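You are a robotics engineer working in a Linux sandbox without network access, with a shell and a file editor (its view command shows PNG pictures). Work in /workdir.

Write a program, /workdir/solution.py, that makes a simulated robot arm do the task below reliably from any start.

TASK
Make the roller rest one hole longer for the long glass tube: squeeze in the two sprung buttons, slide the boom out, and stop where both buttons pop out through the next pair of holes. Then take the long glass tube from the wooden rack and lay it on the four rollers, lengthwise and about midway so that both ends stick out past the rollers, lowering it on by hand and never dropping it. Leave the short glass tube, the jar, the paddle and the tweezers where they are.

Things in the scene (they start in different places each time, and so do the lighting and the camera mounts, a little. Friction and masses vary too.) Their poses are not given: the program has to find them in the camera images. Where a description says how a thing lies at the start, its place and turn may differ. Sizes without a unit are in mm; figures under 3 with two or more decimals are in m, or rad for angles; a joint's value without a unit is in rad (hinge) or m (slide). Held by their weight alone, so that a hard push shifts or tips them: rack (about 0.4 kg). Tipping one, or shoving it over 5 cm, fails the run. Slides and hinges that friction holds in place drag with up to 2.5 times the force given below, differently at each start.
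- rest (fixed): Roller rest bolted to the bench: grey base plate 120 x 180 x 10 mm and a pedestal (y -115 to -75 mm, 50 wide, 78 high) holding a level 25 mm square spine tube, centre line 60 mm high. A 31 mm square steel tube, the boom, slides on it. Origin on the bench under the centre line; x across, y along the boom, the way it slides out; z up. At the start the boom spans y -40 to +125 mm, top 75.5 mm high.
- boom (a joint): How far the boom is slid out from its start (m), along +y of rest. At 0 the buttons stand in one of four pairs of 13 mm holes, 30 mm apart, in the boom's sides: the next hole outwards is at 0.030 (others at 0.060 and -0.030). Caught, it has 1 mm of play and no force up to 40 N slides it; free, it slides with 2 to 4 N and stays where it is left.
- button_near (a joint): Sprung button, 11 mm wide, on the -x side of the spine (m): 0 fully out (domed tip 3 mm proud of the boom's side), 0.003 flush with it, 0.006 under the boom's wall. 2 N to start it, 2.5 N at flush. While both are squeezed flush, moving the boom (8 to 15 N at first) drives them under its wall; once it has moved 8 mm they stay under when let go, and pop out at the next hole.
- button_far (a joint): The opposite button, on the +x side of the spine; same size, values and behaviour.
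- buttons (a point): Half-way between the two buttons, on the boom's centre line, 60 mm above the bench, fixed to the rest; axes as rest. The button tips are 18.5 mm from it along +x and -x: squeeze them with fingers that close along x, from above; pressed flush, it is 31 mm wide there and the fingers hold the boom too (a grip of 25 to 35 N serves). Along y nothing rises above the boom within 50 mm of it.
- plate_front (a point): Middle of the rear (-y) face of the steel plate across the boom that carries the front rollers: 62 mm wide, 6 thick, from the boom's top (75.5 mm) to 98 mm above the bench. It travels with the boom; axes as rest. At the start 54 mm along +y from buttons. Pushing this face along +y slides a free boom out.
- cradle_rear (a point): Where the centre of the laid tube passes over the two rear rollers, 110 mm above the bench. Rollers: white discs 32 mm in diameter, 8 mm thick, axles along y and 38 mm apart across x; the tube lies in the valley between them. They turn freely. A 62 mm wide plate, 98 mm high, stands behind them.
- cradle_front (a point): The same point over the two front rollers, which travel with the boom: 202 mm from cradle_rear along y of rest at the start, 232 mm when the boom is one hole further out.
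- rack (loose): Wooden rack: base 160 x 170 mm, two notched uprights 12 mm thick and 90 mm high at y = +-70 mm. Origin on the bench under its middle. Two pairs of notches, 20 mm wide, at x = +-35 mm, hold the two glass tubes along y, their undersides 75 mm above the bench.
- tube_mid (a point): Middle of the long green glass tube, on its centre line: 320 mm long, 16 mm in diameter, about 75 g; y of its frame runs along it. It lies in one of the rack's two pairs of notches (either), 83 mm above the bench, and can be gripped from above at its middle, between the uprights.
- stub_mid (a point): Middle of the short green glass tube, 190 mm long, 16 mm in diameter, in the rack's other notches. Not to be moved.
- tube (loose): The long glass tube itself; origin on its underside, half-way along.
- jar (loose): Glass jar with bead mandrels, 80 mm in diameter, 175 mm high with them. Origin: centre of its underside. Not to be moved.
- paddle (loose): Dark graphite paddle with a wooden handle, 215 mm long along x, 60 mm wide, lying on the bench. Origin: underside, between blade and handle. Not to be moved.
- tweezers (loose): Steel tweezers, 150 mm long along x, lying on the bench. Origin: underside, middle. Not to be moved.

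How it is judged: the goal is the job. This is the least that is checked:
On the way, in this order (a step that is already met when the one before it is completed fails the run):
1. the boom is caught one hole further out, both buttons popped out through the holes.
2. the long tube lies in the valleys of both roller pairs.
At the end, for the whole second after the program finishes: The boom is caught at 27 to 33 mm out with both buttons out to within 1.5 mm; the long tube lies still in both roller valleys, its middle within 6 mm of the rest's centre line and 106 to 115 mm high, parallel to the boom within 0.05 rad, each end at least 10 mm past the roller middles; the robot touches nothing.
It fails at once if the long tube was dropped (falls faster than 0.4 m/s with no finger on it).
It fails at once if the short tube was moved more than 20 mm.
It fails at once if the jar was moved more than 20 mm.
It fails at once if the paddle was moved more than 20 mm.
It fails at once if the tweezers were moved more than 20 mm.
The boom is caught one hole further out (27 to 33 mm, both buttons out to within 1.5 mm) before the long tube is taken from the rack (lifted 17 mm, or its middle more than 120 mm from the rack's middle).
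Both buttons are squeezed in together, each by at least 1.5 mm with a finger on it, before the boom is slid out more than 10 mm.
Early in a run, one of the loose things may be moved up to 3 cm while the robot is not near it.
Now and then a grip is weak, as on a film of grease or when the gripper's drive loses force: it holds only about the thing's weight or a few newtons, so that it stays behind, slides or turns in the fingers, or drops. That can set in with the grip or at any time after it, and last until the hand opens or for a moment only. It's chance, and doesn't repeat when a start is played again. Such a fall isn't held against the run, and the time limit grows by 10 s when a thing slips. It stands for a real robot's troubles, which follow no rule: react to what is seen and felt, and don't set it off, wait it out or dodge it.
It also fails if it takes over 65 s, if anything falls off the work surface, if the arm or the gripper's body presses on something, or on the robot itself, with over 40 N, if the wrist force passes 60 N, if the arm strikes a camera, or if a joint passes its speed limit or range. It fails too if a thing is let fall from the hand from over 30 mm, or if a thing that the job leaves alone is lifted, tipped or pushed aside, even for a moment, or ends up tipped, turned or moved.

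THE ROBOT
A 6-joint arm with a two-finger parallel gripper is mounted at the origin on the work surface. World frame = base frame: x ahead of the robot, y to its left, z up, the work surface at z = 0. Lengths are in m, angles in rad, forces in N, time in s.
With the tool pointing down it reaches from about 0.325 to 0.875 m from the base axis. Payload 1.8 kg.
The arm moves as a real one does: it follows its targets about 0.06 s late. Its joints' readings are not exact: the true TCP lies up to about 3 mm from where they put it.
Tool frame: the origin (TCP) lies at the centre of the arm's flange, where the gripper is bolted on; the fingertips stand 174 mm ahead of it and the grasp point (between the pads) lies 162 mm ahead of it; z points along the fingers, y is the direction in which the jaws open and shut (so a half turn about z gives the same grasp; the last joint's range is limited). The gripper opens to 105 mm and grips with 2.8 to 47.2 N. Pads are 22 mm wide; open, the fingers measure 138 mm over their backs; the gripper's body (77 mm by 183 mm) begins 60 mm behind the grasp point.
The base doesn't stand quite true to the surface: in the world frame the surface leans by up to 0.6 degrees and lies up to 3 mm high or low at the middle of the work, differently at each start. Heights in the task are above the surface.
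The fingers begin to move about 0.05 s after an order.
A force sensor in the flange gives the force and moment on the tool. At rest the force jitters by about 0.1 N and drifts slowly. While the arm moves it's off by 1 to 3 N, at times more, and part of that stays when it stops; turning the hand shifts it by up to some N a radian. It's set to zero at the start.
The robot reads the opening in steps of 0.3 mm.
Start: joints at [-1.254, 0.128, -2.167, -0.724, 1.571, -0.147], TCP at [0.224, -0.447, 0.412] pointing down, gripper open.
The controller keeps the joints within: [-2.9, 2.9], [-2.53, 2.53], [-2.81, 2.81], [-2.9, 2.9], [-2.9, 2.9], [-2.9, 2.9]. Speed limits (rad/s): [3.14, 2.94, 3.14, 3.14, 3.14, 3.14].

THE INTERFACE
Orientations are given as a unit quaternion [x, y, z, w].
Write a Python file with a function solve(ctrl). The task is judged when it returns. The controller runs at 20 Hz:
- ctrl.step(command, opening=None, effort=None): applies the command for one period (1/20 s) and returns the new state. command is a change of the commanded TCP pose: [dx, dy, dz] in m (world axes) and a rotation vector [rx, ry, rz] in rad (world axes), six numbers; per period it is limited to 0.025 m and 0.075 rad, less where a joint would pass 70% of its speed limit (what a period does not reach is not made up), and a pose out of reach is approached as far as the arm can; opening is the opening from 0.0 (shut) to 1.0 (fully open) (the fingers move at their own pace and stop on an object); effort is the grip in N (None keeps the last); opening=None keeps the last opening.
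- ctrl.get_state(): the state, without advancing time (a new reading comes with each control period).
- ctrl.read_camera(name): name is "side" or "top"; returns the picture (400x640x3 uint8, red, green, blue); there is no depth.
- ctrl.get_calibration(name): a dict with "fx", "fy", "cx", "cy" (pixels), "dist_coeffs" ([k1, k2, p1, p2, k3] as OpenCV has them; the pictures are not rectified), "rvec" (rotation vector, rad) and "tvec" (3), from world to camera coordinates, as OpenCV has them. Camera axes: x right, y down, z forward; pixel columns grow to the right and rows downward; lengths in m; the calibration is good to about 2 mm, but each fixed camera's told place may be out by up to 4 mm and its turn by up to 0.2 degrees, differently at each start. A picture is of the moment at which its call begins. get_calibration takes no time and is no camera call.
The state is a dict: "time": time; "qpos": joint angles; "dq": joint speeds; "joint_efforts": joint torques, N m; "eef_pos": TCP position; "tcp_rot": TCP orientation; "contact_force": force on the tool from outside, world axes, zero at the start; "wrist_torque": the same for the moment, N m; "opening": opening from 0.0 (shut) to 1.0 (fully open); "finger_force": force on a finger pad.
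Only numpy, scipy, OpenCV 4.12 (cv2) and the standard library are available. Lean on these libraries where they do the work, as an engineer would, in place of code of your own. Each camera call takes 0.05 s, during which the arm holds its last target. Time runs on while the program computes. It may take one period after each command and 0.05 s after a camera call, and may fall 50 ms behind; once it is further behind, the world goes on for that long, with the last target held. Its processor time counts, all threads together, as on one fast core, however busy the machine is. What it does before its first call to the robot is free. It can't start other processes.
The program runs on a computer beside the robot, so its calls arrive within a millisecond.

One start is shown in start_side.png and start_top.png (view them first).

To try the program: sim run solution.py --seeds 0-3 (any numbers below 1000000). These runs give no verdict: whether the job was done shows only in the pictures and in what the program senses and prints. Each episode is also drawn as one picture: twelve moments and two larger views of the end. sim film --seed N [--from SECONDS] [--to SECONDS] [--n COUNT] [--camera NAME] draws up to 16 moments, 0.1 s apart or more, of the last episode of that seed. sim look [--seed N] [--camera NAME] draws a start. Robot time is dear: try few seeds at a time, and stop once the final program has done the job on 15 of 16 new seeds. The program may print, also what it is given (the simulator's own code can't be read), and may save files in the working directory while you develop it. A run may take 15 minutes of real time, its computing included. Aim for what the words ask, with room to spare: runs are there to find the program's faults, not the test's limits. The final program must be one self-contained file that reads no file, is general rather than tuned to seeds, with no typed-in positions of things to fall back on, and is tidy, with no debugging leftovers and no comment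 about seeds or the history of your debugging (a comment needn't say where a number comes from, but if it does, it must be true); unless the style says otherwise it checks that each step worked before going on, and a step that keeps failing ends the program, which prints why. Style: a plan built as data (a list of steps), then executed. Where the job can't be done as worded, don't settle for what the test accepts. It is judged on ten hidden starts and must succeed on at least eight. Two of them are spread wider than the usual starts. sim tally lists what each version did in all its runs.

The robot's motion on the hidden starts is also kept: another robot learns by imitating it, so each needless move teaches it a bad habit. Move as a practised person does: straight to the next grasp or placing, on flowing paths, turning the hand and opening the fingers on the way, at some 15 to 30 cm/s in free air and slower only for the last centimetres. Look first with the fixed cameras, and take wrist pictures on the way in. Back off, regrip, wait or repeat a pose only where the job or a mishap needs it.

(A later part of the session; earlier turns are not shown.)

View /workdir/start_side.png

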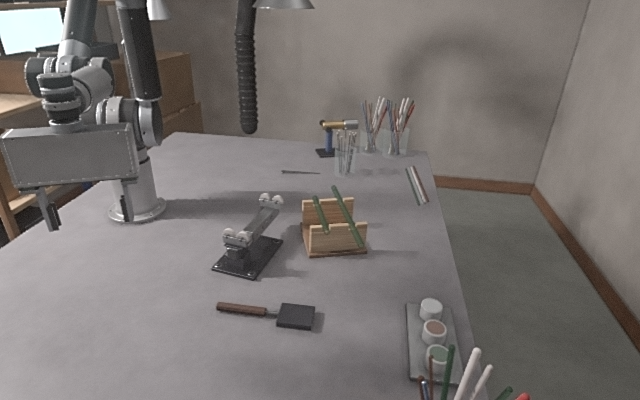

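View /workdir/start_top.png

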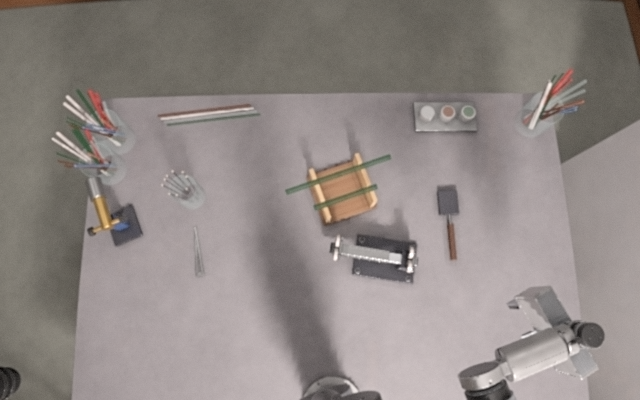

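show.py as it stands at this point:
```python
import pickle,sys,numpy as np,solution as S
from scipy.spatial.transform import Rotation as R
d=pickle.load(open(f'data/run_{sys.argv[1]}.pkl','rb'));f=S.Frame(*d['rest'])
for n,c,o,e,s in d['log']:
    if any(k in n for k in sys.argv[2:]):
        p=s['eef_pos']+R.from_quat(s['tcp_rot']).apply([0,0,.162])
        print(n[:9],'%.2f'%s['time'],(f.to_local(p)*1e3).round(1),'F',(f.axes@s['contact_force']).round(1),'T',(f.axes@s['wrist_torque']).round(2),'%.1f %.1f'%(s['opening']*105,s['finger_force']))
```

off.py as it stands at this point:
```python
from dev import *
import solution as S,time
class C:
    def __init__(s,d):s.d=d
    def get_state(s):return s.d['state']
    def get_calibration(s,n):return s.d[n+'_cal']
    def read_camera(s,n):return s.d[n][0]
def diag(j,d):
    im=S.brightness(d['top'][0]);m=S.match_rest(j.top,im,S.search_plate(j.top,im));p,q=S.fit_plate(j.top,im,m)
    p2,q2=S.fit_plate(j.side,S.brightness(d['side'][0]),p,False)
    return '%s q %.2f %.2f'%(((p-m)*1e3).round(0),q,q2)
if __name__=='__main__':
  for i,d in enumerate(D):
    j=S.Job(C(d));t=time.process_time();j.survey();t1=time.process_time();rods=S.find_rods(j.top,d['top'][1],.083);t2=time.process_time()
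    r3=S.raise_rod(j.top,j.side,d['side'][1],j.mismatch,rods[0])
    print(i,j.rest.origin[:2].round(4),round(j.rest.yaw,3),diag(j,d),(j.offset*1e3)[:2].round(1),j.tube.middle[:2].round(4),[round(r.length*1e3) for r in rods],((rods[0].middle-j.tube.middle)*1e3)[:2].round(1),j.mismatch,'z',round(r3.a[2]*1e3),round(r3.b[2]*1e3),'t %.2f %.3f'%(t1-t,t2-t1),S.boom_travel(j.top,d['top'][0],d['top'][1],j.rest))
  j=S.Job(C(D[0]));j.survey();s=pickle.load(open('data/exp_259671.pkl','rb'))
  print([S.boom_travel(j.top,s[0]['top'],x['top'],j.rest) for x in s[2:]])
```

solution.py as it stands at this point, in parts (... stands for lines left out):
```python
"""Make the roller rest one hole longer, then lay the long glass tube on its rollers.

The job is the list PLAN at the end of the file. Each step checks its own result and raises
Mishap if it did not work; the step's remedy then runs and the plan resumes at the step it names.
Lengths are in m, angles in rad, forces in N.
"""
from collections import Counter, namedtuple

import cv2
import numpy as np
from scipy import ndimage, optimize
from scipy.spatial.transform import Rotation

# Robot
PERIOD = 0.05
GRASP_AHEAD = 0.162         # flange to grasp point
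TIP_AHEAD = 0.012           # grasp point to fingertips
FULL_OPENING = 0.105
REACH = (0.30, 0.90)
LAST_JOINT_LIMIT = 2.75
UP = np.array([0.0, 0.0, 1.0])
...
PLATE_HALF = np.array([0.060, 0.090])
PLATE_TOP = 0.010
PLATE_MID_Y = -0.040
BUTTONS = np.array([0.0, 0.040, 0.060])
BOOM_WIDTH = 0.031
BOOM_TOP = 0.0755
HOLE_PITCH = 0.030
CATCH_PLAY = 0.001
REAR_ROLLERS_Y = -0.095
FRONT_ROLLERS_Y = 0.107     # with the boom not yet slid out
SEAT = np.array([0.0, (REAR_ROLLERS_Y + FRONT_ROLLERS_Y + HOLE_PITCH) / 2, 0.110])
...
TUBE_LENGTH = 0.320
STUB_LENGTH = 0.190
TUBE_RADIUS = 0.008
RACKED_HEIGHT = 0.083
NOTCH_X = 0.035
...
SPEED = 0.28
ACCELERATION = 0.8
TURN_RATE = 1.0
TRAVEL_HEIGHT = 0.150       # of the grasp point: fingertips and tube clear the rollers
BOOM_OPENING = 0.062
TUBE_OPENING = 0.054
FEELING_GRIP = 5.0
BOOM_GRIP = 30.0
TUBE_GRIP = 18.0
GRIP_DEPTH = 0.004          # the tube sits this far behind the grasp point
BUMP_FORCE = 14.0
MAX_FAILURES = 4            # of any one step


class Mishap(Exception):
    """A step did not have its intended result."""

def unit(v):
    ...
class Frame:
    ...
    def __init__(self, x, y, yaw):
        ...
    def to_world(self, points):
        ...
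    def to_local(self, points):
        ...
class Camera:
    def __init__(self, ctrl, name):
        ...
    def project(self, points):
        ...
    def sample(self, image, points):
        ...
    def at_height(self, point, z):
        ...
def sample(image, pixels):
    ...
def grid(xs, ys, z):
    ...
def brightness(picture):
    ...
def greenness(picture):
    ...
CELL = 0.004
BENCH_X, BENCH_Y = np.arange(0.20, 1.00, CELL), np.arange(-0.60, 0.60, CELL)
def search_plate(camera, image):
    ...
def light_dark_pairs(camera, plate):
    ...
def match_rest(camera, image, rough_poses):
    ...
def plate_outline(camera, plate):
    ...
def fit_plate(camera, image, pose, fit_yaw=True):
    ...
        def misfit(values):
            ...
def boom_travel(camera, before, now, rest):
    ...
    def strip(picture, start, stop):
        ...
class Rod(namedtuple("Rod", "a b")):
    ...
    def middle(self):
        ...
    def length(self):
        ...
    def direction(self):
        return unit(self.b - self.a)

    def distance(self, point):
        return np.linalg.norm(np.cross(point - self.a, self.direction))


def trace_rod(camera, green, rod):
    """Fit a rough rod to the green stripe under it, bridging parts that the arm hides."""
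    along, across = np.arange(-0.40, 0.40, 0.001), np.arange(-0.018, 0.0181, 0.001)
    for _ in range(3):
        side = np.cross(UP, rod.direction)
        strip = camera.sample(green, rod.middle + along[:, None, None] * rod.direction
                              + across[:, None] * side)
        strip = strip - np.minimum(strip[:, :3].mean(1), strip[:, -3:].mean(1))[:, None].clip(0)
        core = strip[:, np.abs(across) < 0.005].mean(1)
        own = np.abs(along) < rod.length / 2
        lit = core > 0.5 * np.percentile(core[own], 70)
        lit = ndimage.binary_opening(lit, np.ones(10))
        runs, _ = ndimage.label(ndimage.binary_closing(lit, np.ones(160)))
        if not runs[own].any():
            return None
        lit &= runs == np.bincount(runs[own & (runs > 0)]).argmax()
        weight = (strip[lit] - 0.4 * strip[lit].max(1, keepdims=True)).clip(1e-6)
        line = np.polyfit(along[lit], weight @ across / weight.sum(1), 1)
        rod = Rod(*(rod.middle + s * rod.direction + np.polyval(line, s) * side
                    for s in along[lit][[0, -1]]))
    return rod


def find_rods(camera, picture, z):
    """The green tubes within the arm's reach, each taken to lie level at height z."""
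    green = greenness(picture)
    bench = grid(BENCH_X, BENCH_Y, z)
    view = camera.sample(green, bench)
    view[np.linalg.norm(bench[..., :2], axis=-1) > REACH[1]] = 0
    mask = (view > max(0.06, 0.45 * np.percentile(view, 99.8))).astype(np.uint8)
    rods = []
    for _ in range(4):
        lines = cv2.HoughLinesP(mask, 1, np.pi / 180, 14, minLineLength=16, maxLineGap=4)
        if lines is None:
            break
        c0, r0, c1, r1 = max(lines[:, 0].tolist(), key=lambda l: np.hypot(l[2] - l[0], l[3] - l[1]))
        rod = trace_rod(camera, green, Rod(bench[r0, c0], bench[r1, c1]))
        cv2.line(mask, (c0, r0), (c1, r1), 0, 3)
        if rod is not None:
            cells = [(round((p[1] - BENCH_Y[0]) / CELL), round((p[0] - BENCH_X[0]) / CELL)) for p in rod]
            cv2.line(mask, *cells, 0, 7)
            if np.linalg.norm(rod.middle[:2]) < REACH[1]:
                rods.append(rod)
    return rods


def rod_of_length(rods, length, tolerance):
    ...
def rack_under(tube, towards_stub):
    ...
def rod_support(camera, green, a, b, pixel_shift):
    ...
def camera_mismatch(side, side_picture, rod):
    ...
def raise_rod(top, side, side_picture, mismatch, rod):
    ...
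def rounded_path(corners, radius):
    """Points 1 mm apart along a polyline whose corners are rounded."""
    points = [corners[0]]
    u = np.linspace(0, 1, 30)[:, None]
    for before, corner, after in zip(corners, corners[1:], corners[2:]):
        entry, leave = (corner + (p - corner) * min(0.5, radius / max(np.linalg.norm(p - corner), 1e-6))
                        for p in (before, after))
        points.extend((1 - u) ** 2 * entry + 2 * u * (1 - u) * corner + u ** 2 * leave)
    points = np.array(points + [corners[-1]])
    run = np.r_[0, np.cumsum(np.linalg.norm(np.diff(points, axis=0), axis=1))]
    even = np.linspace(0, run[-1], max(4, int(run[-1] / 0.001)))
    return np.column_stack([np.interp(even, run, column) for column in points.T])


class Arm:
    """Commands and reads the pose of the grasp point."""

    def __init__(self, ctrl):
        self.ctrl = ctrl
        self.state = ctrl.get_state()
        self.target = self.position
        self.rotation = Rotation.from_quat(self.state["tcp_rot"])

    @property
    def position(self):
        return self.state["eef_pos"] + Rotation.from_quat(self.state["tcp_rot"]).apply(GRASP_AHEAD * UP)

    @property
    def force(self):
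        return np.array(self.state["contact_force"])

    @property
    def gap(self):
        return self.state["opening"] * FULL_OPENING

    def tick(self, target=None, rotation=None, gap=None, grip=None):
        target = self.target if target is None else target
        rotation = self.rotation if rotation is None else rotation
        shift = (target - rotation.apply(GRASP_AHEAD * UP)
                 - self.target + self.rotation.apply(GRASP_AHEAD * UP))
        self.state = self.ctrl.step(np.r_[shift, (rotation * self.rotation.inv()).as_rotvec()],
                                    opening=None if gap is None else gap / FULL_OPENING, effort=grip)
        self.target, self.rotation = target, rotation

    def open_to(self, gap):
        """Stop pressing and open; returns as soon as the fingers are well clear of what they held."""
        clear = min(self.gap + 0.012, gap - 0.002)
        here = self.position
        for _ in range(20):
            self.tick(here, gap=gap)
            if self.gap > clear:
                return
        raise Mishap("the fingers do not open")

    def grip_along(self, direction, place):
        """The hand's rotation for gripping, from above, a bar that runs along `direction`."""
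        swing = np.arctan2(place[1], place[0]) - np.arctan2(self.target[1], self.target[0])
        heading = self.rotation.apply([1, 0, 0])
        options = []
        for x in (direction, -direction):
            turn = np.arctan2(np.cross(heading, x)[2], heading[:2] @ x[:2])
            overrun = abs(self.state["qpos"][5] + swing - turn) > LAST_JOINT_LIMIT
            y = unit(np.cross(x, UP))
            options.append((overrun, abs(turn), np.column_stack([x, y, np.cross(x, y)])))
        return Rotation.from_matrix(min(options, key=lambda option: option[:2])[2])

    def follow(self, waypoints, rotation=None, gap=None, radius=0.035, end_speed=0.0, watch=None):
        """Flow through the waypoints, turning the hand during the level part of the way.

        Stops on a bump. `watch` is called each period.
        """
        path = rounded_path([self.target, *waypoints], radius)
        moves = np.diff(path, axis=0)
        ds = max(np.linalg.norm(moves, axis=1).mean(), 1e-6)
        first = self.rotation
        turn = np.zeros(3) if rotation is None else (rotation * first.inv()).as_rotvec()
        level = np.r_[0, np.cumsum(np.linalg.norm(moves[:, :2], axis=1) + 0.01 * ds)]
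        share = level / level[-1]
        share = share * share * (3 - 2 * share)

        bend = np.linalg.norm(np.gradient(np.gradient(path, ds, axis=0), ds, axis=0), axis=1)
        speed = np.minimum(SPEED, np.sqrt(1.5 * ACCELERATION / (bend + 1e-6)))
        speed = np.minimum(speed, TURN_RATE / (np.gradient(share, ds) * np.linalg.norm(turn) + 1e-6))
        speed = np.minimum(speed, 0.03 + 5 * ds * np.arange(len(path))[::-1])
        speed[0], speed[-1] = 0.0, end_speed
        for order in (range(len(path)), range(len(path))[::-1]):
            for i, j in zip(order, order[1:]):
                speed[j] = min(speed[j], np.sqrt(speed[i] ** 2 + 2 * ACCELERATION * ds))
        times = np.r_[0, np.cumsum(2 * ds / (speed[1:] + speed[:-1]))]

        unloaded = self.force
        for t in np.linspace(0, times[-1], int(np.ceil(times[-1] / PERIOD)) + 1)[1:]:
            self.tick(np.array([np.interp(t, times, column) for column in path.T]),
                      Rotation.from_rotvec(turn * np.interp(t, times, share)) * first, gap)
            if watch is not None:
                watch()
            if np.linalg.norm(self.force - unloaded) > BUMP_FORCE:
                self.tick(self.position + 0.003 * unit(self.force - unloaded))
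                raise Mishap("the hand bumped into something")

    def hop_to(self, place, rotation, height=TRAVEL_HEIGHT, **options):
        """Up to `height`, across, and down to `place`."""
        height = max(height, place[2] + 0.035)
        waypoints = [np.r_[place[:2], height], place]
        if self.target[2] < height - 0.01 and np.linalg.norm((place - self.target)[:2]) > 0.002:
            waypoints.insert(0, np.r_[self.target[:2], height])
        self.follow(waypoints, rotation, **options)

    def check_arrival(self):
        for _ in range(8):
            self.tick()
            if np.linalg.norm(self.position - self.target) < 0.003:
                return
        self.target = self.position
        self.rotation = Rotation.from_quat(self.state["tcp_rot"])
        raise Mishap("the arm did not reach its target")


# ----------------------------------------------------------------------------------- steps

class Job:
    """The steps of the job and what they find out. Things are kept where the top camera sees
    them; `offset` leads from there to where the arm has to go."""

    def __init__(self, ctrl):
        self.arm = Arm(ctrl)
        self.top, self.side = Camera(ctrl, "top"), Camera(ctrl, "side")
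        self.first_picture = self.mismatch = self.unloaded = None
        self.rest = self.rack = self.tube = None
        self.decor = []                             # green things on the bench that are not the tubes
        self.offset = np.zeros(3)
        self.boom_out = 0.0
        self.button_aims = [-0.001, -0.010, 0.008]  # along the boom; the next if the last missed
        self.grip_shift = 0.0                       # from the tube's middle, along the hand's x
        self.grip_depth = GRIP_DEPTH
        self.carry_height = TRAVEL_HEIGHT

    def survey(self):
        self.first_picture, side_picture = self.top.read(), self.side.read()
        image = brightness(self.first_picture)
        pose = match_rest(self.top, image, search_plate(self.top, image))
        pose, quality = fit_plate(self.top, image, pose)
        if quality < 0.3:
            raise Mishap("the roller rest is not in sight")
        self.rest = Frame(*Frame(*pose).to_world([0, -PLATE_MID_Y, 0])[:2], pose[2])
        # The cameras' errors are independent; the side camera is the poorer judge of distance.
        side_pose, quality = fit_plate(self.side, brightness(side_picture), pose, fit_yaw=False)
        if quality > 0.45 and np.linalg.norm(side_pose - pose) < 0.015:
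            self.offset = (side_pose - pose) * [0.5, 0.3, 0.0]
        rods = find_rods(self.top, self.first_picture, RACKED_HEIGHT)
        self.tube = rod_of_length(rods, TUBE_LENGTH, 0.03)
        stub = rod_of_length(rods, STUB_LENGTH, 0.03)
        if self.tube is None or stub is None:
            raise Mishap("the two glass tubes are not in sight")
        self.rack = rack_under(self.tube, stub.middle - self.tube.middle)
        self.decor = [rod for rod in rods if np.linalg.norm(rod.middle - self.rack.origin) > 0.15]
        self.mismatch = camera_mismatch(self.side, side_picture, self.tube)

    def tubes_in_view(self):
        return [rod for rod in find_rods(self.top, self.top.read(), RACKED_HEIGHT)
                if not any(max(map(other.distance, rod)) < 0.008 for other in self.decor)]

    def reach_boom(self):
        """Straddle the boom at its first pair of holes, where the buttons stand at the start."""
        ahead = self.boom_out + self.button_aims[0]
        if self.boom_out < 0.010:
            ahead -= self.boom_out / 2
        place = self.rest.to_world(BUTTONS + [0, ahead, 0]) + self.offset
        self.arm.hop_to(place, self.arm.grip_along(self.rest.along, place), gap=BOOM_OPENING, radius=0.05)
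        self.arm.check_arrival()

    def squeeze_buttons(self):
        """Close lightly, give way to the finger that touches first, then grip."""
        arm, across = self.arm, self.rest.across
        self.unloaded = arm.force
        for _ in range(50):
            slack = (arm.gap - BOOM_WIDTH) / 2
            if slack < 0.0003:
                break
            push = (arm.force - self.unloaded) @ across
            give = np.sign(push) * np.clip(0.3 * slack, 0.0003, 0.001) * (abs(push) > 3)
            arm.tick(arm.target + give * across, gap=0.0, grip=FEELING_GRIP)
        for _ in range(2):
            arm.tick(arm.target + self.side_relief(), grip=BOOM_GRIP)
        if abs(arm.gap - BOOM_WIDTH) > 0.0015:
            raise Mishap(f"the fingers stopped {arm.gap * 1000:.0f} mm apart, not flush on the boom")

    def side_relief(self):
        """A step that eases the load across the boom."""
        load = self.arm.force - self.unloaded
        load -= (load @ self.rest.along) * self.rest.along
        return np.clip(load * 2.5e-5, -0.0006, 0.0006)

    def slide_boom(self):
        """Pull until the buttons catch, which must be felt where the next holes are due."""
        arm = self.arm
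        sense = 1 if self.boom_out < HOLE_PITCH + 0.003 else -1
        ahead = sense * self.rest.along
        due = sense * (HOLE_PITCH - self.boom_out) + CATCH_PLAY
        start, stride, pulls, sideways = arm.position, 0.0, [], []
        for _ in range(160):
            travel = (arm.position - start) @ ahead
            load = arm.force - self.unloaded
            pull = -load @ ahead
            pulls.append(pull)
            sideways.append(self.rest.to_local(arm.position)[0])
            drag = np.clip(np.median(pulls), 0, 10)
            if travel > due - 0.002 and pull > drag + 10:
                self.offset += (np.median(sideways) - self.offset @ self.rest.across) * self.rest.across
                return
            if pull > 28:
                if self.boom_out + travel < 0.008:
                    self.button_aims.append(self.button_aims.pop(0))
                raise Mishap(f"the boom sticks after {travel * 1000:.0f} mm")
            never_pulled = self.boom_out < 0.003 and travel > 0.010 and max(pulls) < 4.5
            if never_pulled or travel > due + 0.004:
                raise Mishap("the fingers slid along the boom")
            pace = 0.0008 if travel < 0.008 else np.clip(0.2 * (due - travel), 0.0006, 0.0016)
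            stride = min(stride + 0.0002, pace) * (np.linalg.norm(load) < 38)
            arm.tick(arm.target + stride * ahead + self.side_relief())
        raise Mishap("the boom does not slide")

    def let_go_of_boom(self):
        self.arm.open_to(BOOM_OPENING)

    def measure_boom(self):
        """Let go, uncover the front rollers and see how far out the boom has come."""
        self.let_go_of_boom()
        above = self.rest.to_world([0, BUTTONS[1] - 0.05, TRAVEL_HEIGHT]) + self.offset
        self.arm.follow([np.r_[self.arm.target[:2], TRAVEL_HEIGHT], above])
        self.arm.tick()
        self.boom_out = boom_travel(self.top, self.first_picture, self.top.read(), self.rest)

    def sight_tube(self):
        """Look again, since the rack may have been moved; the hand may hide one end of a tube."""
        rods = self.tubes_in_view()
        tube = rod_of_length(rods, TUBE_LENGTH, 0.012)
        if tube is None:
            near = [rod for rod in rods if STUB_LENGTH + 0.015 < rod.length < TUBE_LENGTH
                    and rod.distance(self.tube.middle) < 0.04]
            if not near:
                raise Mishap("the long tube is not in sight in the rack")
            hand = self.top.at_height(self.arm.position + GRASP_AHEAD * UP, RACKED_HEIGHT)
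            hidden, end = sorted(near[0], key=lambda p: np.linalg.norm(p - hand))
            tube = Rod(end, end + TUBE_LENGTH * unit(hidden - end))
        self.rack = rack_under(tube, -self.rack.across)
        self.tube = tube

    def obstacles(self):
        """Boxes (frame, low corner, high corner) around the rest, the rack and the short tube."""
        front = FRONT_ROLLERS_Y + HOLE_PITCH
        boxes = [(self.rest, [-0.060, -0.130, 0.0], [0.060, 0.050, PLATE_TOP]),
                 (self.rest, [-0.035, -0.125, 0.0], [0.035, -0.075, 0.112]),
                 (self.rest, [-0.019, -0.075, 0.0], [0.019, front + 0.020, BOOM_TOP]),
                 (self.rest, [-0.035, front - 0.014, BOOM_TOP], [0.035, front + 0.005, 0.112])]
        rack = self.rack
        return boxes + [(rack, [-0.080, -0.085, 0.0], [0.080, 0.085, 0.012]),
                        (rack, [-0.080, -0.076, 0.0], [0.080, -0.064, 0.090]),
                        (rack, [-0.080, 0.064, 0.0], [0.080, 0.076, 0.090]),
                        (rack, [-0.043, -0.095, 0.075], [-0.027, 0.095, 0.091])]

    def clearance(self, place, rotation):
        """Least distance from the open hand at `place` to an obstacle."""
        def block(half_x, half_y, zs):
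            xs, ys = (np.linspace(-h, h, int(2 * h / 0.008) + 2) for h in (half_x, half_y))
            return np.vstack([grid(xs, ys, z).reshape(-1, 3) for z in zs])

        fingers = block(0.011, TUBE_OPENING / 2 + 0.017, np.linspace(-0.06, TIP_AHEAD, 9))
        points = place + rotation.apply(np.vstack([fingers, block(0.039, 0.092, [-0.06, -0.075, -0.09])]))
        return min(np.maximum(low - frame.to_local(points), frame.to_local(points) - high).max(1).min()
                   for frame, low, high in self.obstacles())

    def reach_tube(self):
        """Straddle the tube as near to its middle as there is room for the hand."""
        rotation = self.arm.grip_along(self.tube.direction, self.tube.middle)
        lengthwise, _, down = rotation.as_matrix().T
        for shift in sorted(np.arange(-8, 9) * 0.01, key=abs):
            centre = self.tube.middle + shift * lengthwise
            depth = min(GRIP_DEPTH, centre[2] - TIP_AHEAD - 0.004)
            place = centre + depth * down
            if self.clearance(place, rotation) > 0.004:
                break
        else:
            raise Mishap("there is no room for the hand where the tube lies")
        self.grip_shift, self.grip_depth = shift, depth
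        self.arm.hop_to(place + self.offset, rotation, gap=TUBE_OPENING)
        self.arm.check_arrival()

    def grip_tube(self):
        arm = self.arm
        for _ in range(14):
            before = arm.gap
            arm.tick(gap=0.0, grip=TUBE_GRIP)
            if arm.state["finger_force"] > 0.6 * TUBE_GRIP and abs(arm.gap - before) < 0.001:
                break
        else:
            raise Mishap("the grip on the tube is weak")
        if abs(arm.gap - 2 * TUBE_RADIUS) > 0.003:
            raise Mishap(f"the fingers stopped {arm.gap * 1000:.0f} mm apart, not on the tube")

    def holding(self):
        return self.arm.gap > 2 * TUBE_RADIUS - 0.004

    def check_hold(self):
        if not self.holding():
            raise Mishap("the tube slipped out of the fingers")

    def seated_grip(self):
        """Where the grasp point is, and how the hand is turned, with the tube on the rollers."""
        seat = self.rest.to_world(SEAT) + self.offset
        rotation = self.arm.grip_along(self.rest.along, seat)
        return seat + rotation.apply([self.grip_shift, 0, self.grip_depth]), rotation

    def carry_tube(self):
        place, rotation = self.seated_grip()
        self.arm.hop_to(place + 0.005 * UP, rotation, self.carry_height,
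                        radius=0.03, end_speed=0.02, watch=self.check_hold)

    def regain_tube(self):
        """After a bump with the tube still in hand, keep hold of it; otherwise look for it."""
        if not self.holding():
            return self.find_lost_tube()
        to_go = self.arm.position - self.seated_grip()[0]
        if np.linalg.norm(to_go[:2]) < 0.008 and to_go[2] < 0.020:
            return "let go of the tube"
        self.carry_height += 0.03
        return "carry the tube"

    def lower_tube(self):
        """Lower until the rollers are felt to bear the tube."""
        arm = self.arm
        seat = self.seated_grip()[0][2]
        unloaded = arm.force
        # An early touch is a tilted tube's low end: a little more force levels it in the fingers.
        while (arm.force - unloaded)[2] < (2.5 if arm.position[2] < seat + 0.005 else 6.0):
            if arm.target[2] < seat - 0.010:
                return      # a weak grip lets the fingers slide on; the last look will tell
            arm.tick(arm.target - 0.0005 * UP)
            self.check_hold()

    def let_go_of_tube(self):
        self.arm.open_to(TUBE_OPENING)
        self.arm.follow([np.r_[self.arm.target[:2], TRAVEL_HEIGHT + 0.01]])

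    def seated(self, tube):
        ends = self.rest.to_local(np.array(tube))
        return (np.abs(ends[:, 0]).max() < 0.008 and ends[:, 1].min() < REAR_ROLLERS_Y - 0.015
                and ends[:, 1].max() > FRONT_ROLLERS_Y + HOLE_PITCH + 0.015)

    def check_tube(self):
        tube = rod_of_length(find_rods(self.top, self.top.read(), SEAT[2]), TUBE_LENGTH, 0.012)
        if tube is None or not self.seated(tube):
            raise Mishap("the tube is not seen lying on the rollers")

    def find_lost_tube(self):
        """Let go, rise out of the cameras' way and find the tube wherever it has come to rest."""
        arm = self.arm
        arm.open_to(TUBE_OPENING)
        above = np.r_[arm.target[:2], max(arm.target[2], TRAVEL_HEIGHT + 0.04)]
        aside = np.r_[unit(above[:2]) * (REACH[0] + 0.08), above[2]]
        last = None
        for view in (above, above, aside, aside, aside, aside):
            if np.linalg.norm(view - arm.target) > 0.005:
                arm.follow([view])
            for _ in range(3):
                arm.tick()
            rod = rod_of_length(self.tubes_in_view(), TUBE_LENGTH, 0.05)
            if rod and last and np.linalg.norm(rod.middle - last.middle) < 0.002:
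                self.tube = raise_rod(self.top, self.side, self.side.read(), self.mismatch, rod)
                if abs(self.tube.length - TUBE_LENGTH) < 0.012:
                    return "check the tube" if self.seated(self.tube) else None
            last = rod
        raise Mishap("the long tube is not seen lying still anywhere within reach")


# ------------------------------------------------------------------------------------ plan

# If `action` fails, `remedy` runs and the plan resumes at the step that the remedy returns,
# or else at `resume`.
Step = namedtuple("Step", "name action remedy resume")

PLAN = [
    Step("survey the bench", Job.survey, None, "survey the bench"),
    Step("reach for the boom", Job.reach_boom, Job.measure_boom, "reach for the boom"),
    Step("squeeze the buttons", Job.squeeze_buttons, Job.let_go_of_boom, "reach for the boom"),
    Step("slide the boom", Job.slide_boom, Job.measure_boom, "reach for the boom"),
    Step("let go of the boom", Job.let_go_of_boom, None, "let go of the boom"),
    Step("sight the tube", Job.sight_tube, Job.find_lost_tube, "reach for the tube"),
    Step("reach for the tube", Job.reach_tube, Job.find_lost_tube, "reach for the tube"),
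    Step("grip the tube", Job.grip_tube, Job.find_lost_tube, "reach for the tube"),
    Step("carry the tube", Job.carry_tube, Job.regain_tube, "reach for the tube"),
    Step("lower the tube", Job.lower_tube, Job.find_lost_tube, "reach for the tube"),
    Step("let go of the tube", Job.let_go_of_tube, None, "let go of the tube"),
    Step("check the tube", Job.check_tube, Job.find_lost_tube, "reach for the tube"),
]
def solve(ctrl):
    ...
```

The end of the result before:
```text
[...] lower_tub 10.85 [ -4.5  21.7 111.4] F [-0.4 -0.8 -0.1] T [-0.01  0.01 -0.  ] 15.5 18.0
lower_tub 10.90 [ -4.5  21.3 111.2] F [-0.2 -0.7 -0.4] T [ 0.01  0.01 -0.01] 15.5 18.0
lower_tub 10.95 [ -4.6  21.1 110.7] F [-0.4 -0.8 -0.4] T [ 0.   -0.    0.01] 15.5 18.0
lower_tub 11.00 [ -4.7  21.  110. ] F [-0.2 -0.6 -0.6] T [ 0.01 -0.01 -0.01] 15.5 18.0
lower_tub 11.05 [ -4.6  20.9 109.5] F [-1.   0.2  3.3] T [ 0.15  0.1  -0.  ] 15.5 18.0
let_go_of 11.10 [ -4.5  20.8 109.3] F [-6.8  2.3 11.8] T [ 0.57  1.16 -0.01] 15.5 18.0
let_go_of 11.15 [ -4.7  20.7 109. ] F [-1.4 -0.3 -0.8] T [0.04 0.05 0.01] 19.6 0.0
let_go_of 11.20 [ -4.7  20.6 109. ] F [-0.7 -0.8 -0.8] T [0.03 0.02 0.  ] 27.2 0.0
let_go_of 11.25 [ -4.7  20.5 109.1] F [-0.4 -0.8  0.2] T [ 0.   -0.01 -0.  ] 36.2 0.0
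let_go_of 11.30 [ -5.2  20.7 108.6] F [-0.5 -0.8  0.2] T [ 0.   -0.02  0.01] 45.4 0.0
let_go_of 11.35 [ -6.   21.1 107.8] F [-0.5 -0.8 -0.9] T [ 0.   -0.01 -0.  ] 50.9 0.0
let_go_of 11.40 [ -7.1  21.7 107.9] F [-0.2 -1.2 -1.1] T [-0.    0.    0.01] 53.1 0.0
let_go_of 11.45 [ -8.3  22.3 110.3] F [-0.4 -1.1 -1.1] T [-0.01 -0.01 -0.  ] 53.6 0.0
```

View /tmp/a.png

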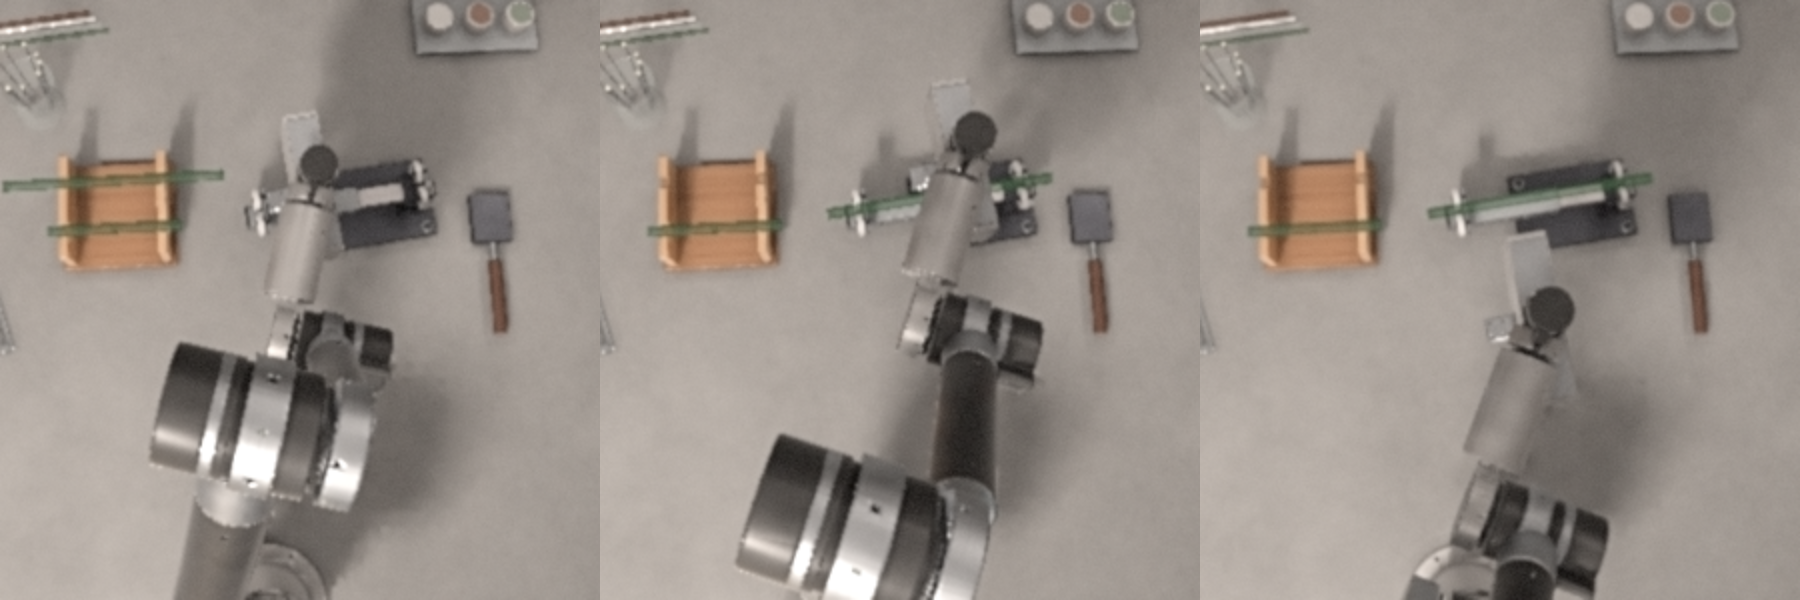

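```bash
cd /workdir; python3 show.py 50527 grip carry | head -22; python3 - <<'E'
import pickle,glob,numpy as np,solution as S
from off import C
for f in glob.glob('data/run_*.pkl'):
    d=pickle.load(open(f,'rb'));L=d['log'];r=S.Frame(*d['rest'])
    sl=[s for n,*_,s in L if n=='slide_boom'];F0=[s for n,*_,s in L if n=='reach_boom'][-1]['contact_force']
    tr=np.array([(s['eef_pos']-sl[0]['eef_pos'])@r.along*1e3 for s in sl]);pu=np.array([-(s['contact_force']-F0)@r.along for s in sl])
    top=S.Camera(C(d),'top');P=[p for p in d['pics'] if p[1]=='top']
    m=[S.rod_of_length(S.find_rods(top,p[3],.083),.32,.03) for p in P[:2]]
    print(f[9:-4],'travel %.1f first %.1f drag %.1f last %.1f minff %.0f'%(tr[-1],pu[tr<9].max(),np.median(pu[(tr>12)&(tr<22)]),pu[-1],min(s['finger_force'] for s in sl)),'moved',((m[1].middle-m[0].middle)*1e3).round(1) if m[1] else None,'boom',[round(S.boom_travel(top,P[0][3],P[-1][3],r)*1e3,1)])
E
```

```text
grip_tube 7.05 [111.   19.8  80.8] F [ 0.1  0.7 -0.1] T [-0.01  0.   -0.02] 53.9 0.0
grip_tube 7.10 [111.   19.4  80.8] F [-0.2  0.5 -0.3] T [-0.02  0.01 -0.  ] 49.8 0.0
grip_tube 7.15 [111.1  19.1  80.9] F [ 0.4  0.6 -0.3] T [-0.01  0.01 -0.02] 42.2 0.0
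grip_tube 7.20 [111.2  18.9  81. ] F [ 0.1  0.4 -0.3] T [-0.01  0.   -0.03] 33.5 0.0
grip_tube 7.25 [111.2  18.7  81.1] F [ 0.1  0.3 -0.1] T [-0.02  0.01 -0.02] 24.2 0.0
grip_tube 7.30 [111.3  18.6  81.1] F [ 0.   0.1 -0.1] T [-0.04 -0.02  0.  ] 15.5 18.5
grip_tube 7.35 [111.3  18.5  81.1] F [0.  0.7 0.5] T [ 0.02  0.01 -0.02] 15.5 18.0
carry_tub 7.40 [111.3  18.5  81. ] F [-0.4  1.2  4. ] T [ 0.1   0.09 -0.02] 15.5 18.0
carry_tub 7.45 [111.3  18.5  81. ] F [-0.4  1.   3.8] T [ 0.09  0.08 -0.01] 15.5 18.0
carry_tub 7.50 [111.1  18.6  81.2] F [ 1.7  0.8 -0.5] T [ 0.04 -0.31 -0.01] 15.5 10.1
carry_tub 7.55 [109.6  19.   82.3] F [ 2.7  0.4 -2.3] T [ 0.1  -0.62 -0.  ] 15.8 3.0
carry_tub 7.60 [108.5  19.2  86.8] F [ 2.   1.  -1.4] T [ 0.07 -0.38 -0.05] 16.1 2.5
carry_tub 7.65 [107.5  19.5  94.1] F [ 3.4  0.9 -0.9] T [ 0.1  -0.53 -0.05] 16.1 2.2
carry_tub 7.70 [106.2  19.8 103.4] F [ 3.5  0.6 -1.4] T [ 0.05 -0.64 -0.22] 15.0 17.8
carry_tub 7.75 [105.   20.1 114.3] F [ 0.8 -0.3 -0.7] T [ 0.06 -0.   -0.01] 15.0 17.6
carry_tub 7.80 [104.3  20.1 126.2] F [-0.3  1.1 -1.2] T [-0.01  0.03 -0.01] 15.0 17.5
carry_tub 7.85 [104.5  19.3 138. ] F [ 1.7 -0.   0.8] T [-0.03 -0.15 -0.01] 15.0 17.6
carry_tub 7.90 [101.5  18.8 146.3] F [ 1.5 -0.1  0.2] T [-0.03 -0.14 -0.  ] 15.0 17.6
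carry_tub 7.95 [ 93.8  19.  150. ] F [ 1.4 -0.8  1.6] T [-0.04 -0.16 -0.01] 15.0 17.6
carry_tub 8.00 [ 81.8  19.9 149.3] F [ 0.4 -0.9 -1.2] T [ 0.   -0.03 -0.01] 15.0 17.5
carry_tub 8.05 [ 68.7  20.7 148.2] F [ 0.8 -0.2 -1.1] T [ 0.01 -0.01 -0.02] 15.0 17.5
carry_tub 8.10 [ 54.7  21.4 147.1] F [-0.2  1.5 -0.3] T [-0.03 -0.01 -0.02] 15.0 17.5
201172 travel 31.9 first 10.6 drag 5.2 last 15.6 minff 30 moved [0.  0.7 0. ] boom [np.float64(31.0)]
35706 travel 32.5 first 10.9 drag 5.0 last 15.0 minff 30 moved [ 0.  -0.8  0. ] boom [np.float64(31.5)]
720385 travel 32.7 first 10.6 drag 4.2 last 14.8 minff 30 moved [-0.1 -0.3  0. ] boom [np.float64(31.5)]
446391 travel 31.7 first 9.7 drag 3.9 last 15.6 minff 30 moved [-0. -1.  0.] boom [np.float64(31.0)]
18070 travel 32.7 first 12.3 drag 5.6 last 16.5 minff 30 moved [-0.1  0.2  0. ] boom [np.float64(31.0)]
608707 travel 32.4 first 9.7 drag 4.4 last 14.8 minff 30 moved [0.1 0.2 0. ] boom [np.float64(31.5)]
50527 travel 31.5 first 9.6 drag 4.5 last 15.5 minff 30 moved [-0.2  2.   0. ] boom [np.float64(31.0)]
286996 travel 31.7 first 11.3 drag 5.2 last 16.9 minff 30 moved [-0.  -0.2  0. ] boom [np.float64(31.0)]
478877 travel 32.6 first 10.4 drag 4.7 last 16.1 minff 30 moved [-0.  -0.6  0. ] boom [np.float64(31.0)]
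690910 travel 32.9 first 10.7 drag 5.3 last 16.0 minff 30 moved [-0.3  1.   0. ] boom [np.float64(31.5)]
161924 travel 32.4 first 10.9 drag 4.7 last 15.8 minff 30 moved [0.1 1.1 0. ] boom [np.float64(31.5)]
```

```bash
cd /workdir; python3 - <<'E'
s=open('solution.py').read()
def rep(a,b):
    global s
    assert s.count(a)==1,(a,s.count(a)); s=s.replace(a,b)
rep('''def trace_rod(camera, green, rod):
    """Fit a rough rod to the green stripe under it, bridging parts that the arm hides."""''','''def trace_rod(camera, green, rod, hand):
    """Fit a rough rod to the green stripe under it, bridging the part that the hand may hide."""
    hand = camera.at_height(hand, rod.middle[2])''')
rep('''        strip = camera.sample(green, rod.middle + along[:, None, None] * rod.direction
                              + across[:, None] * side)
''','''        axis = rod.middle + along[:, None] * rod.direction
        strip = camera.sample(green, axis[:, None] + across[:, None] * side)
''')
rep('''        runs, _ = ndimage.label(ndimage.binary_closing(lit, np.ones(160)))
        if not runs[own].any():
            return None
        lit &= runs == np.bincount(runs[own & (runs > 0)]).argmax()
''','''        if not lit[own].any():
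            return None
        hidden = np.linalg.norm(axis - hand, axis=1) < 0.11
        runs, _ = ndimage.label(ndimage.binary_closing(lit | hidden, np.ones(40)) | lit)
        lit &= runs == np.bincount(runs[own & lit]).argmax()
''')
rep("def find_rods(camera, picture, z):","def find_rods(camera, picture, z, hand):")
rep("bench[r1, c1]))","bench[r1, c1]), hand)")
rep("find_rods(self.top, self.first_picture, RACKED_HEIGHT)","find_rods(self.top, self.first_picture, RACKED_HEIGHT, self.arm.flange)")
rep('''    def tubes_in_view(self):
        return [rod for rod in find_rods(self.top, self.top.read(), RACKED_HEIGHT)
''','''    def tubes_in_view(self, z=RACKED_HEIGHT):
        return [rod for rod in find_rods(self.top, self.top.read(), z, self.arm.flange)
''')
rep("find_rods(self.top, self.top.read(), SEAT[2])","self.tubes_in_view(SEAT[2])")
rep("self.arm.position + GRASP_AHEAD * UP, RACKED","self.arm.flange, RACKED")
rep('''    @property
    def position(self):
        return self.state["eef_pos"] + Rot''','''    @property
    def flange(self):
        return np.array(self.state["eef_pos"])

    @property
    def position(self):
        return self.flange + Rot''')
rep("`watch` is called each period.","`watch` is called each period and may end the move by returning True.")
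rep('''            if watch is not None:
                watch()
''','''            if watch is not None and watch():
                return
''')
rep('''        """Up to `height`, across, and down to `place`."""
        height = max(height, place[2] + 0.035)
        waypoints = [np.r_[place[:2], height], place]
        if self.target[2] < height - 0.01 and np.linalg.norm((place - self.target)[:2]) > 0.002:
            waypoints.insert(0, np.r_[self.target[:2], height])
''','''        """Up to `height`, across, and down to `place`; straight there if already about over it."""
        height = max(height, place[2] + 0.035)
        waypoints = [np.r_[place[:2], height], place]
        turn = (rotation * self.rotation.inv()).magnitude()
        if np.linalg.norm((place - self.target)[:2]) < 0.011 and turn < 0.1:
            waypoints = [place]
        elif self.target[2] < height - 0.01:
            waypoints.insert(0, np.r_[self.target[:2], height])
''')
rep("GRIP_DEPTH = 0.004 ","GRIP_DEPTH = 0.007 ")
rep("travel > due + 0.004","travel > due + 0.005")
rep('''        self.carry_height = TRAVEL_HEIGHT
''','''        self.carry_height = TRAVEL_HEIGHT
        self.pickup = None                          # the hand's place and turn when it took the tube
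        self.grip_faltered = False
''')
rep('''not on the tube")
''','''not on the tube")
        self.pickup = arm.target, arm.rotation
        self.grip_faltered = False
''')
a=s.index('    def carry_tube');b=s.index('    def let_go_of_tube')
s=s[:a]+'''    def over(self, place, tolerance):
        return np.linalg.norm((self.arm.position - place)[:2]) < tolerance

    def carry_tube(self):
        arm = self.arm
        seat, rotation = self.seated_grip()

        def watch():
            self.check_hold()
            if arm.state["finger_force"] < 0.5 * TUBE_GRIP:
                self.grip_faltered = True
                if self.over(self.pickup[0], 0.012):
                    raise Mishap("the grip went weak while lifting")
            # A tube that may have slid down the pads meets the rollers early.
            return self.grip_faltered and self.over(seat, 0.015) and arm.target[2] < seat[2] + MAX_SAG

        arm.hop_to(seat + 0.005 * UP, rotation, self.carry_height, radius=0.03, end_speed=0.02, watch=watch)

    def set_down(self, place):
        """Lower the hand towards `place` until the tube is felt to rest on something."""
        arm = self.arm
        unloaded = arm.force
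        # A weak grip lets the fingers slide on unfelt, so the depth is limited as well.
        while arm.target[2] > place[2] - 0.007:
            near = arm.position[2] < place[2] + 0.006
            # An early touch may be a tilted tube's low end: more force levels it in the fingers.
            if (arm.force - unloaded)[2] > (2.5 if near else 5.0):
                return
            aside = np.clip((place - arm.target)[:2], -0.002, 0.002)
            arm.tick(arm.target + np.r_[aside, -0.0005 if near else -0.001])
            self.check_hold()

    def lower_tube(self):
        self.set_down(self.seated_grip()[0])

    def regain_tube(self):
        """After a bump or a weak grip; a tube still in hand is only let go where it is supported."""
        arm = self.arm
        seat, (place, rotation) = self.seated_grip()[0], self.pickup
        if self.holding() and self.grip_faltered and self.over(place, 0.015):
            with suppress(Mishap):
                arm.follow([np.r_[place[:2], min(arm.position[2], place[2] + MAX_SAG)]], rotation,
                           watch=self.check_hold)
                self.set_down(place + 0.004 * UP)
        elif self.holding():
            if self.over(seat, 0.008) and arm.position[2] < seat[2] + MAX_SAG:
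                return "let go of the tube"
            self.carry_height += 0.03
            return "carry the tube"
        return self.find_lost_tube()

'''+s[b:]
rep("from collections import Counter, namedtuple\n","from collections import Counter, namedtuple\nfrom contextlib import suppress\n")
rep("BUMP_FORCE =","MAX_SAG = 0.022             # a tube that slides further down the pads is out of the fingers\nBUMP_FORCE =")
a=s.index('    def find_lost_tube');b=s.index('# ------------------------------------------------------------------------------------ plan')
s=s[:a]+'''    def find_lost_tube(self):
        """Let go and find where the tube has come to rest, moving the arm out of view if need be."""
        arm = self.arm
        if self.holding():
            arm.open_to(TUBE_OPENING)
        above = np.r_[arm.target[:2], max(arm.target[2], TRAVEL_HEIGHT + 0.04)]
        aside = np.r_[unit(above[:2]) * (REACH[0] + 0.08), above[2]]
        last = None
        for view in [arm.target] * 2 + [above] * 2 + [aside] * 8:
            if np.linalg.norm(view - arm.target) > 0.005:
                arm.follow([view])
            for _ in range(3):
                arm.tick(gap=TUBE_OPENING)
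            rod = rod_of_length(self.tubes_in_view(), TUBE_LENGTH, 0.05)
            if rod and last and np.linalg.norm(rod.middle - last.middle) < 0.002:
                self.tube = raise_rod(self.top, self.side, self.side.read(), self.mismatch, rod)
                if abs(self.tube.length - TUBE_LENGTH) < 0.010:
                    return "let go of the tube" if self.seated(self.tube) else "reach for the tube"
            last = rod
        raise Mishap("the long tube is not seen lying still anywhere within reach")


'''+s[b:]
rep('''        self.arm.open_to(TUBE_OPENING)
        self.arm.follow([np.r_[self.arm.target[:2], TRAVEL_HEIGHT + 0.01]])
''','''        self.arm.open_to(TUBE_OPENING)
        if self.arm.target[2] < TRAVEL_HEIGHT:
            self.arm.follow([np.r_[self.arm.target[:2], TRAVEL_HEIGHT + 0.01]])
''')
open('solution.py','w').write(s)
E
cat > off2.py <<'E'
import pickle,glob,numpy as np,solution as S,sys,os
from off import C
for f in sorted(glob.glob('data/run_*.pkl'),key=os.path.getmtime)[-int(sys.argv[1]):]:
    d=pickle.load(open(f,'rb'));L=d['log'];r=S.Frame(*d['rest']);top=S.Camera(C(d),'top');P=[p for p in d['pics'] if p[1]=='top']
    T=np.array([s['time'] for *_,s in L]);hand=lambda p:L[np.abs(T-p[2]).argmin()][-1]['eef_pos']
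    R=[S.find_rods(top,p[3],.083,hand(p)) for p in (P[0],P[1],P[-1])];st=[S.rod_of_length(x,.19,.015) for x in R]
    fin=S.rod_of_length(S.find_rods(top,P[-1][3],.11,hand(P[-1])),.32,.03)
    lo=[s for n,*_,s in L if n in('lower_tube','let_go_of_tube')]
    print(f[9:-4],[[round(x.length*1e3) for x in y] for y in R],'stub',[None if x is None else ((x.middle-st[0].middle)*1e3)[:2].round(1).tolist() for x in st[1:]],'final',None if fin is None else (r.to_local(np.array(fin))[:,:2]*1e3).round(1).tolist(),'boom %.1f'%(S.boom_travel(top,P[0][3],P[-1][3],r)*1e3),'Fset %.0f'%max([np.linalg.norm(s['contact_force']) for s in lo]+[0]))
E
python3 off2.py 20
cat > inj.txt <<'E'
def _inj(p,o,e):
    tag=int(abs(p.get_calibration('top')['tvec'][0])*1e7);n=p.step_name;k=p.n[n]
    if tag==575915:   # boom slips half-way, then tube drops mid-carry
        if n=='slide_boom' and 20<k and p.n['measure_boom']==0: return .033/.105,e
        if n=='carry_tube' and 24<k and p.n['regain_tube']==0: return .02/.105,e
    if tag==305392:   # no hold on the boom from the start; weak lift
        if n=='slide_boom' and p.n['measure_boom']==0: return .038/.105,e
        if n=='carry_tube' and 5<k and p.n['regain_tube']==0: return o,2.8
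    if tag==38141:    # miss the buttons; drop late
        if n=='reach_boom' and k==1: pass
        if n=='carry_tube' and 17<k and p.n['regain_tube']==0: return .02/.105,e
    return o,e
INJECT=_inj
_init=Job.__init__
def _i(s,c):
    _init(s,c)
    if int(abs(c.get_calibration('top')['tvec'][0])*1e7)==38141: s.button_aims=[a+.018 for a in s.button_aims]
Job.__init__=_i
E
cat solution.py wrap.txt inj.txt > devinj.py; sim run devinj.py --seeds 12-14; python3 off2.py 3
```

```text
478877 [[316, 186], [316, 187], [186, 327]] stub [[-0.0, -0.1], [-1.7, 0.6]] final [[3.2, -137.1], [-0.6, 181.8]] boom 31.0 Fset 27
286996 [[315, 186], [314, 190], [178, 327]] stub [[0.4, -0.1], [-3.6, 5.6]] final [[-1.4, -136.4], [-1.9, 181.6]] boom 31.0 Fset 26
690910 [[320, 192], [317, 191], [190, 327]] stub [[0.0, 0.7], [0.2, 0.5]] final [[-0.3, -138.4], [-0.8, 180.6]] boom 31.5 Fset 26
161924 [[318, 188, 277], [318, 188], [188, 327]] stub [[0.0, 0.8], [-0.3, 0.1]] final [[0.9, -140.6], [1.2, 179.4]] boom 31.5 Fset 18
18070 [[320, 192], [320, 194], [193, 330]] stub [[-0.2, 0.6], [0.1, 0.1]] final [[1.1, -139.1], [1.0, 182.9]] boom 31.0 Fset 16
201172 [[319, 188, 280], [320, 188, 276], [188, 326, 277]] stub [[0.0, 0.6], [0.0, 0.8]] final [[0.9, -142.4], [-0.2, 175.6]] boom 31.0 Fset 7
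720385 [[316, 190], [312, 186], [139, 327]] stub [[-0.2, 0.1], None] final [[1.6, -136.7], [-0.3, 181.3]] boom 31.5 Fset 15
608707 [[318, 190, 278], [316, 190, 272], [190, 326, 274]] stub [[-0.1, -0.1], [-0.1, -0.1]] final [[0.8, -135.8], [0.9, 182.2]] boom 31.5 Fset 23
50527 [[322, 188], [192, 322], [189, 325]] stub [[-0.3, 2.4], [-5.0, -2.6]] final [[-0.6, -141.5], [-4.5, 175.5]] boom 31.0 Fset 9
446391 [[316, 191], [318, 192], [326, 191]] stub [[0.0, -0.5], [0.0, 0.0]] final [[2.9, -139.0], [1.7, 179.0]] boom 31.0 Fset 14
35706 [[318, 190], [188, 318], [190, 325]] stub [[0.1, -0.0], [-1.1, 0.6]] final [[1.2, -136.2], [-0.6, 181.8]] boom 31.5 Fset 18
seed 12: ran (32.18 s, 0.33 s of it while the program computed)
  peaks (forces smoothed over 0.04 s; joint_speed as a share of its limit): {'wrist_N': 19.95, 'joint_speed': 0.34}
  printed:
    slide the boom: the fingers slid along the boom
    check the tube: the tube is not seen lying on the rollers
    carry the tube: the grip went weak while lifting
    carry the tube: the grip went weak while lifting
    done: the boom is caught one hole further out and the tube lies on the rollers
    575915 survey@0.0 reach_boom@0.4 squeeze_buttons@3.9 slide_boom@4.5 measure_boom@6.6 reach_boom@8.0 squeeze_buttons@9.1 slide_boom@9.5 let_go_of_boom@10.7 sight_tube@10.9 reach_tube@11.0 grip_tube@13.6 carry_tube@13.9 lower_tube@15.8 let_go_of_tube@17.7 check_tube@18.6 find_lost_tube@18.6 reach_tube@21.6 grip_tube@23.2 carry_tube@23.5 regain_tube@23.6 reach_tube@24.9 grip_tube@25.1 carry_tube@25.4 regain_tube@25.6 reach_tube@27.0 grip_tube@27.5 carry_tube@27.9 lower_tube@29.2 let_go_of_tube@29.9 check_tube@30.8
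    offset [-3.4  0.5  0. ] boom 0.015000000000000001
seed 13: ran (19.97 s, 0.33 s of it while the program computed)
  peaks (forces smoothed over 0.04 s; joint_speed as a share of its limit): {'wrist_N': 24.94, 'joint_speed': 0.33}
  printed:
    slide the boom: the fingers slid along the boom
    carry the tube: the grip went weak while lifting
    done: the boom is caught one hole further out and the tube lies on the rollers
    305392 survey@0.0 reach_boom@0.4 squeeze_buttons@3.0 slide_boom@3.6 measure_boom@4.4 reach_boom@5.7 squeeze_buttons@6.8 slide_boom@7.3 let_go_of_boom@9.1 sight_tube@9.3 reach_tube@9.3 grip_tube@11.4 carry_tube@11.7 regain_tube@12.0 reach_tube@14.3 grip_tube@14.7 carry_tube@15.0 lower_tube@17.0 let_go_of_tube@17.7 check_tube@18.6
    offset [-4.5  1.2  0. ] boom 0.0
seed 14: ran (16.71 s, 0.26 s of it while the program computed)
  peaks (forces smoothed over 0.04 s; joint_speed as a share of its limit): {'wrist_N': 29.21, 'joint_speed': 0.31}
  printed:
    slide the boom: the boom sticks after 2 mm
    done: the boom is caught one hole further out and the tube lies on the rollers
    38141 survey@0.0 reach_boom@0.4 squeeze_buttons@3.1 slide_boom@3.5 measure_boom@4.3 reach_boom@5.7 squeeze_buttons@6.8 slide_boom@7.2 let_go_of_boom@9.1 sight_tube@9.3 reach_tube@9.3 grip_tube@11.1 carry_tube@11.4 lower_tube@12.6 let_go_of_tube@14.5 check_tube@15.4
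    offset [ 0.5 -1.3  0. ] boom 0.0014999999999999996
seed 12 drawn, picture: /workdir/pics/film_31_12.png
seed 13 drawn, picture: /workdir/pics/film_31_13.png
seed 14 drawn, picture: /workdir/pics/film_31_14.png
3 run
38141 [[316, 188], [189, 318], [188, 326]] stub [[0.2, -0.5], [-0.2, 0.0]] final [[0.0, -140.2], [-1.9, 177.8]] boom 31.5 Fset 2
305392 [[318, 191], [318, 191], [192, 328]] stub [[0.0, -0.3], [-0.4, -0.7]] final [[2.0, -140.9], [-2.7, 179.1]] boom 31.5 Fset 8
Traceback (most recent call last):
  File "/workdir/off2.py", line 9, in <module>
    print(f[9:-4],[[round(x.length*1e3) for x in y] for y in R],'stub',[None if x is None else ((x.middle-st[0].middle)*1e3)[:2].round(1).tolist() for x in st[1:]],'final',None if fin is None else (r.to_local(np.array(fin))[:,:2]*1e3).round(1).tolist(),'boom %.1f'%(S.boom_travel(top,P[0][3],P[-1][3],r)*1e3),'Fset %.0f'%max([np.linalg.norm(s['contact_force']) for s in lo]+[0]))
                                                                                                                                                                                                                                                                          ~~~~~~~~~~~~~^^^^^^^^^^^^^^^^^^^^^^^^
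  File "/workdir/solution.py", line 262, in boom_travel
    raise Mishap("the front rollers cannot be made out")
solution.Mishap: the front rollers cannot be made out
```

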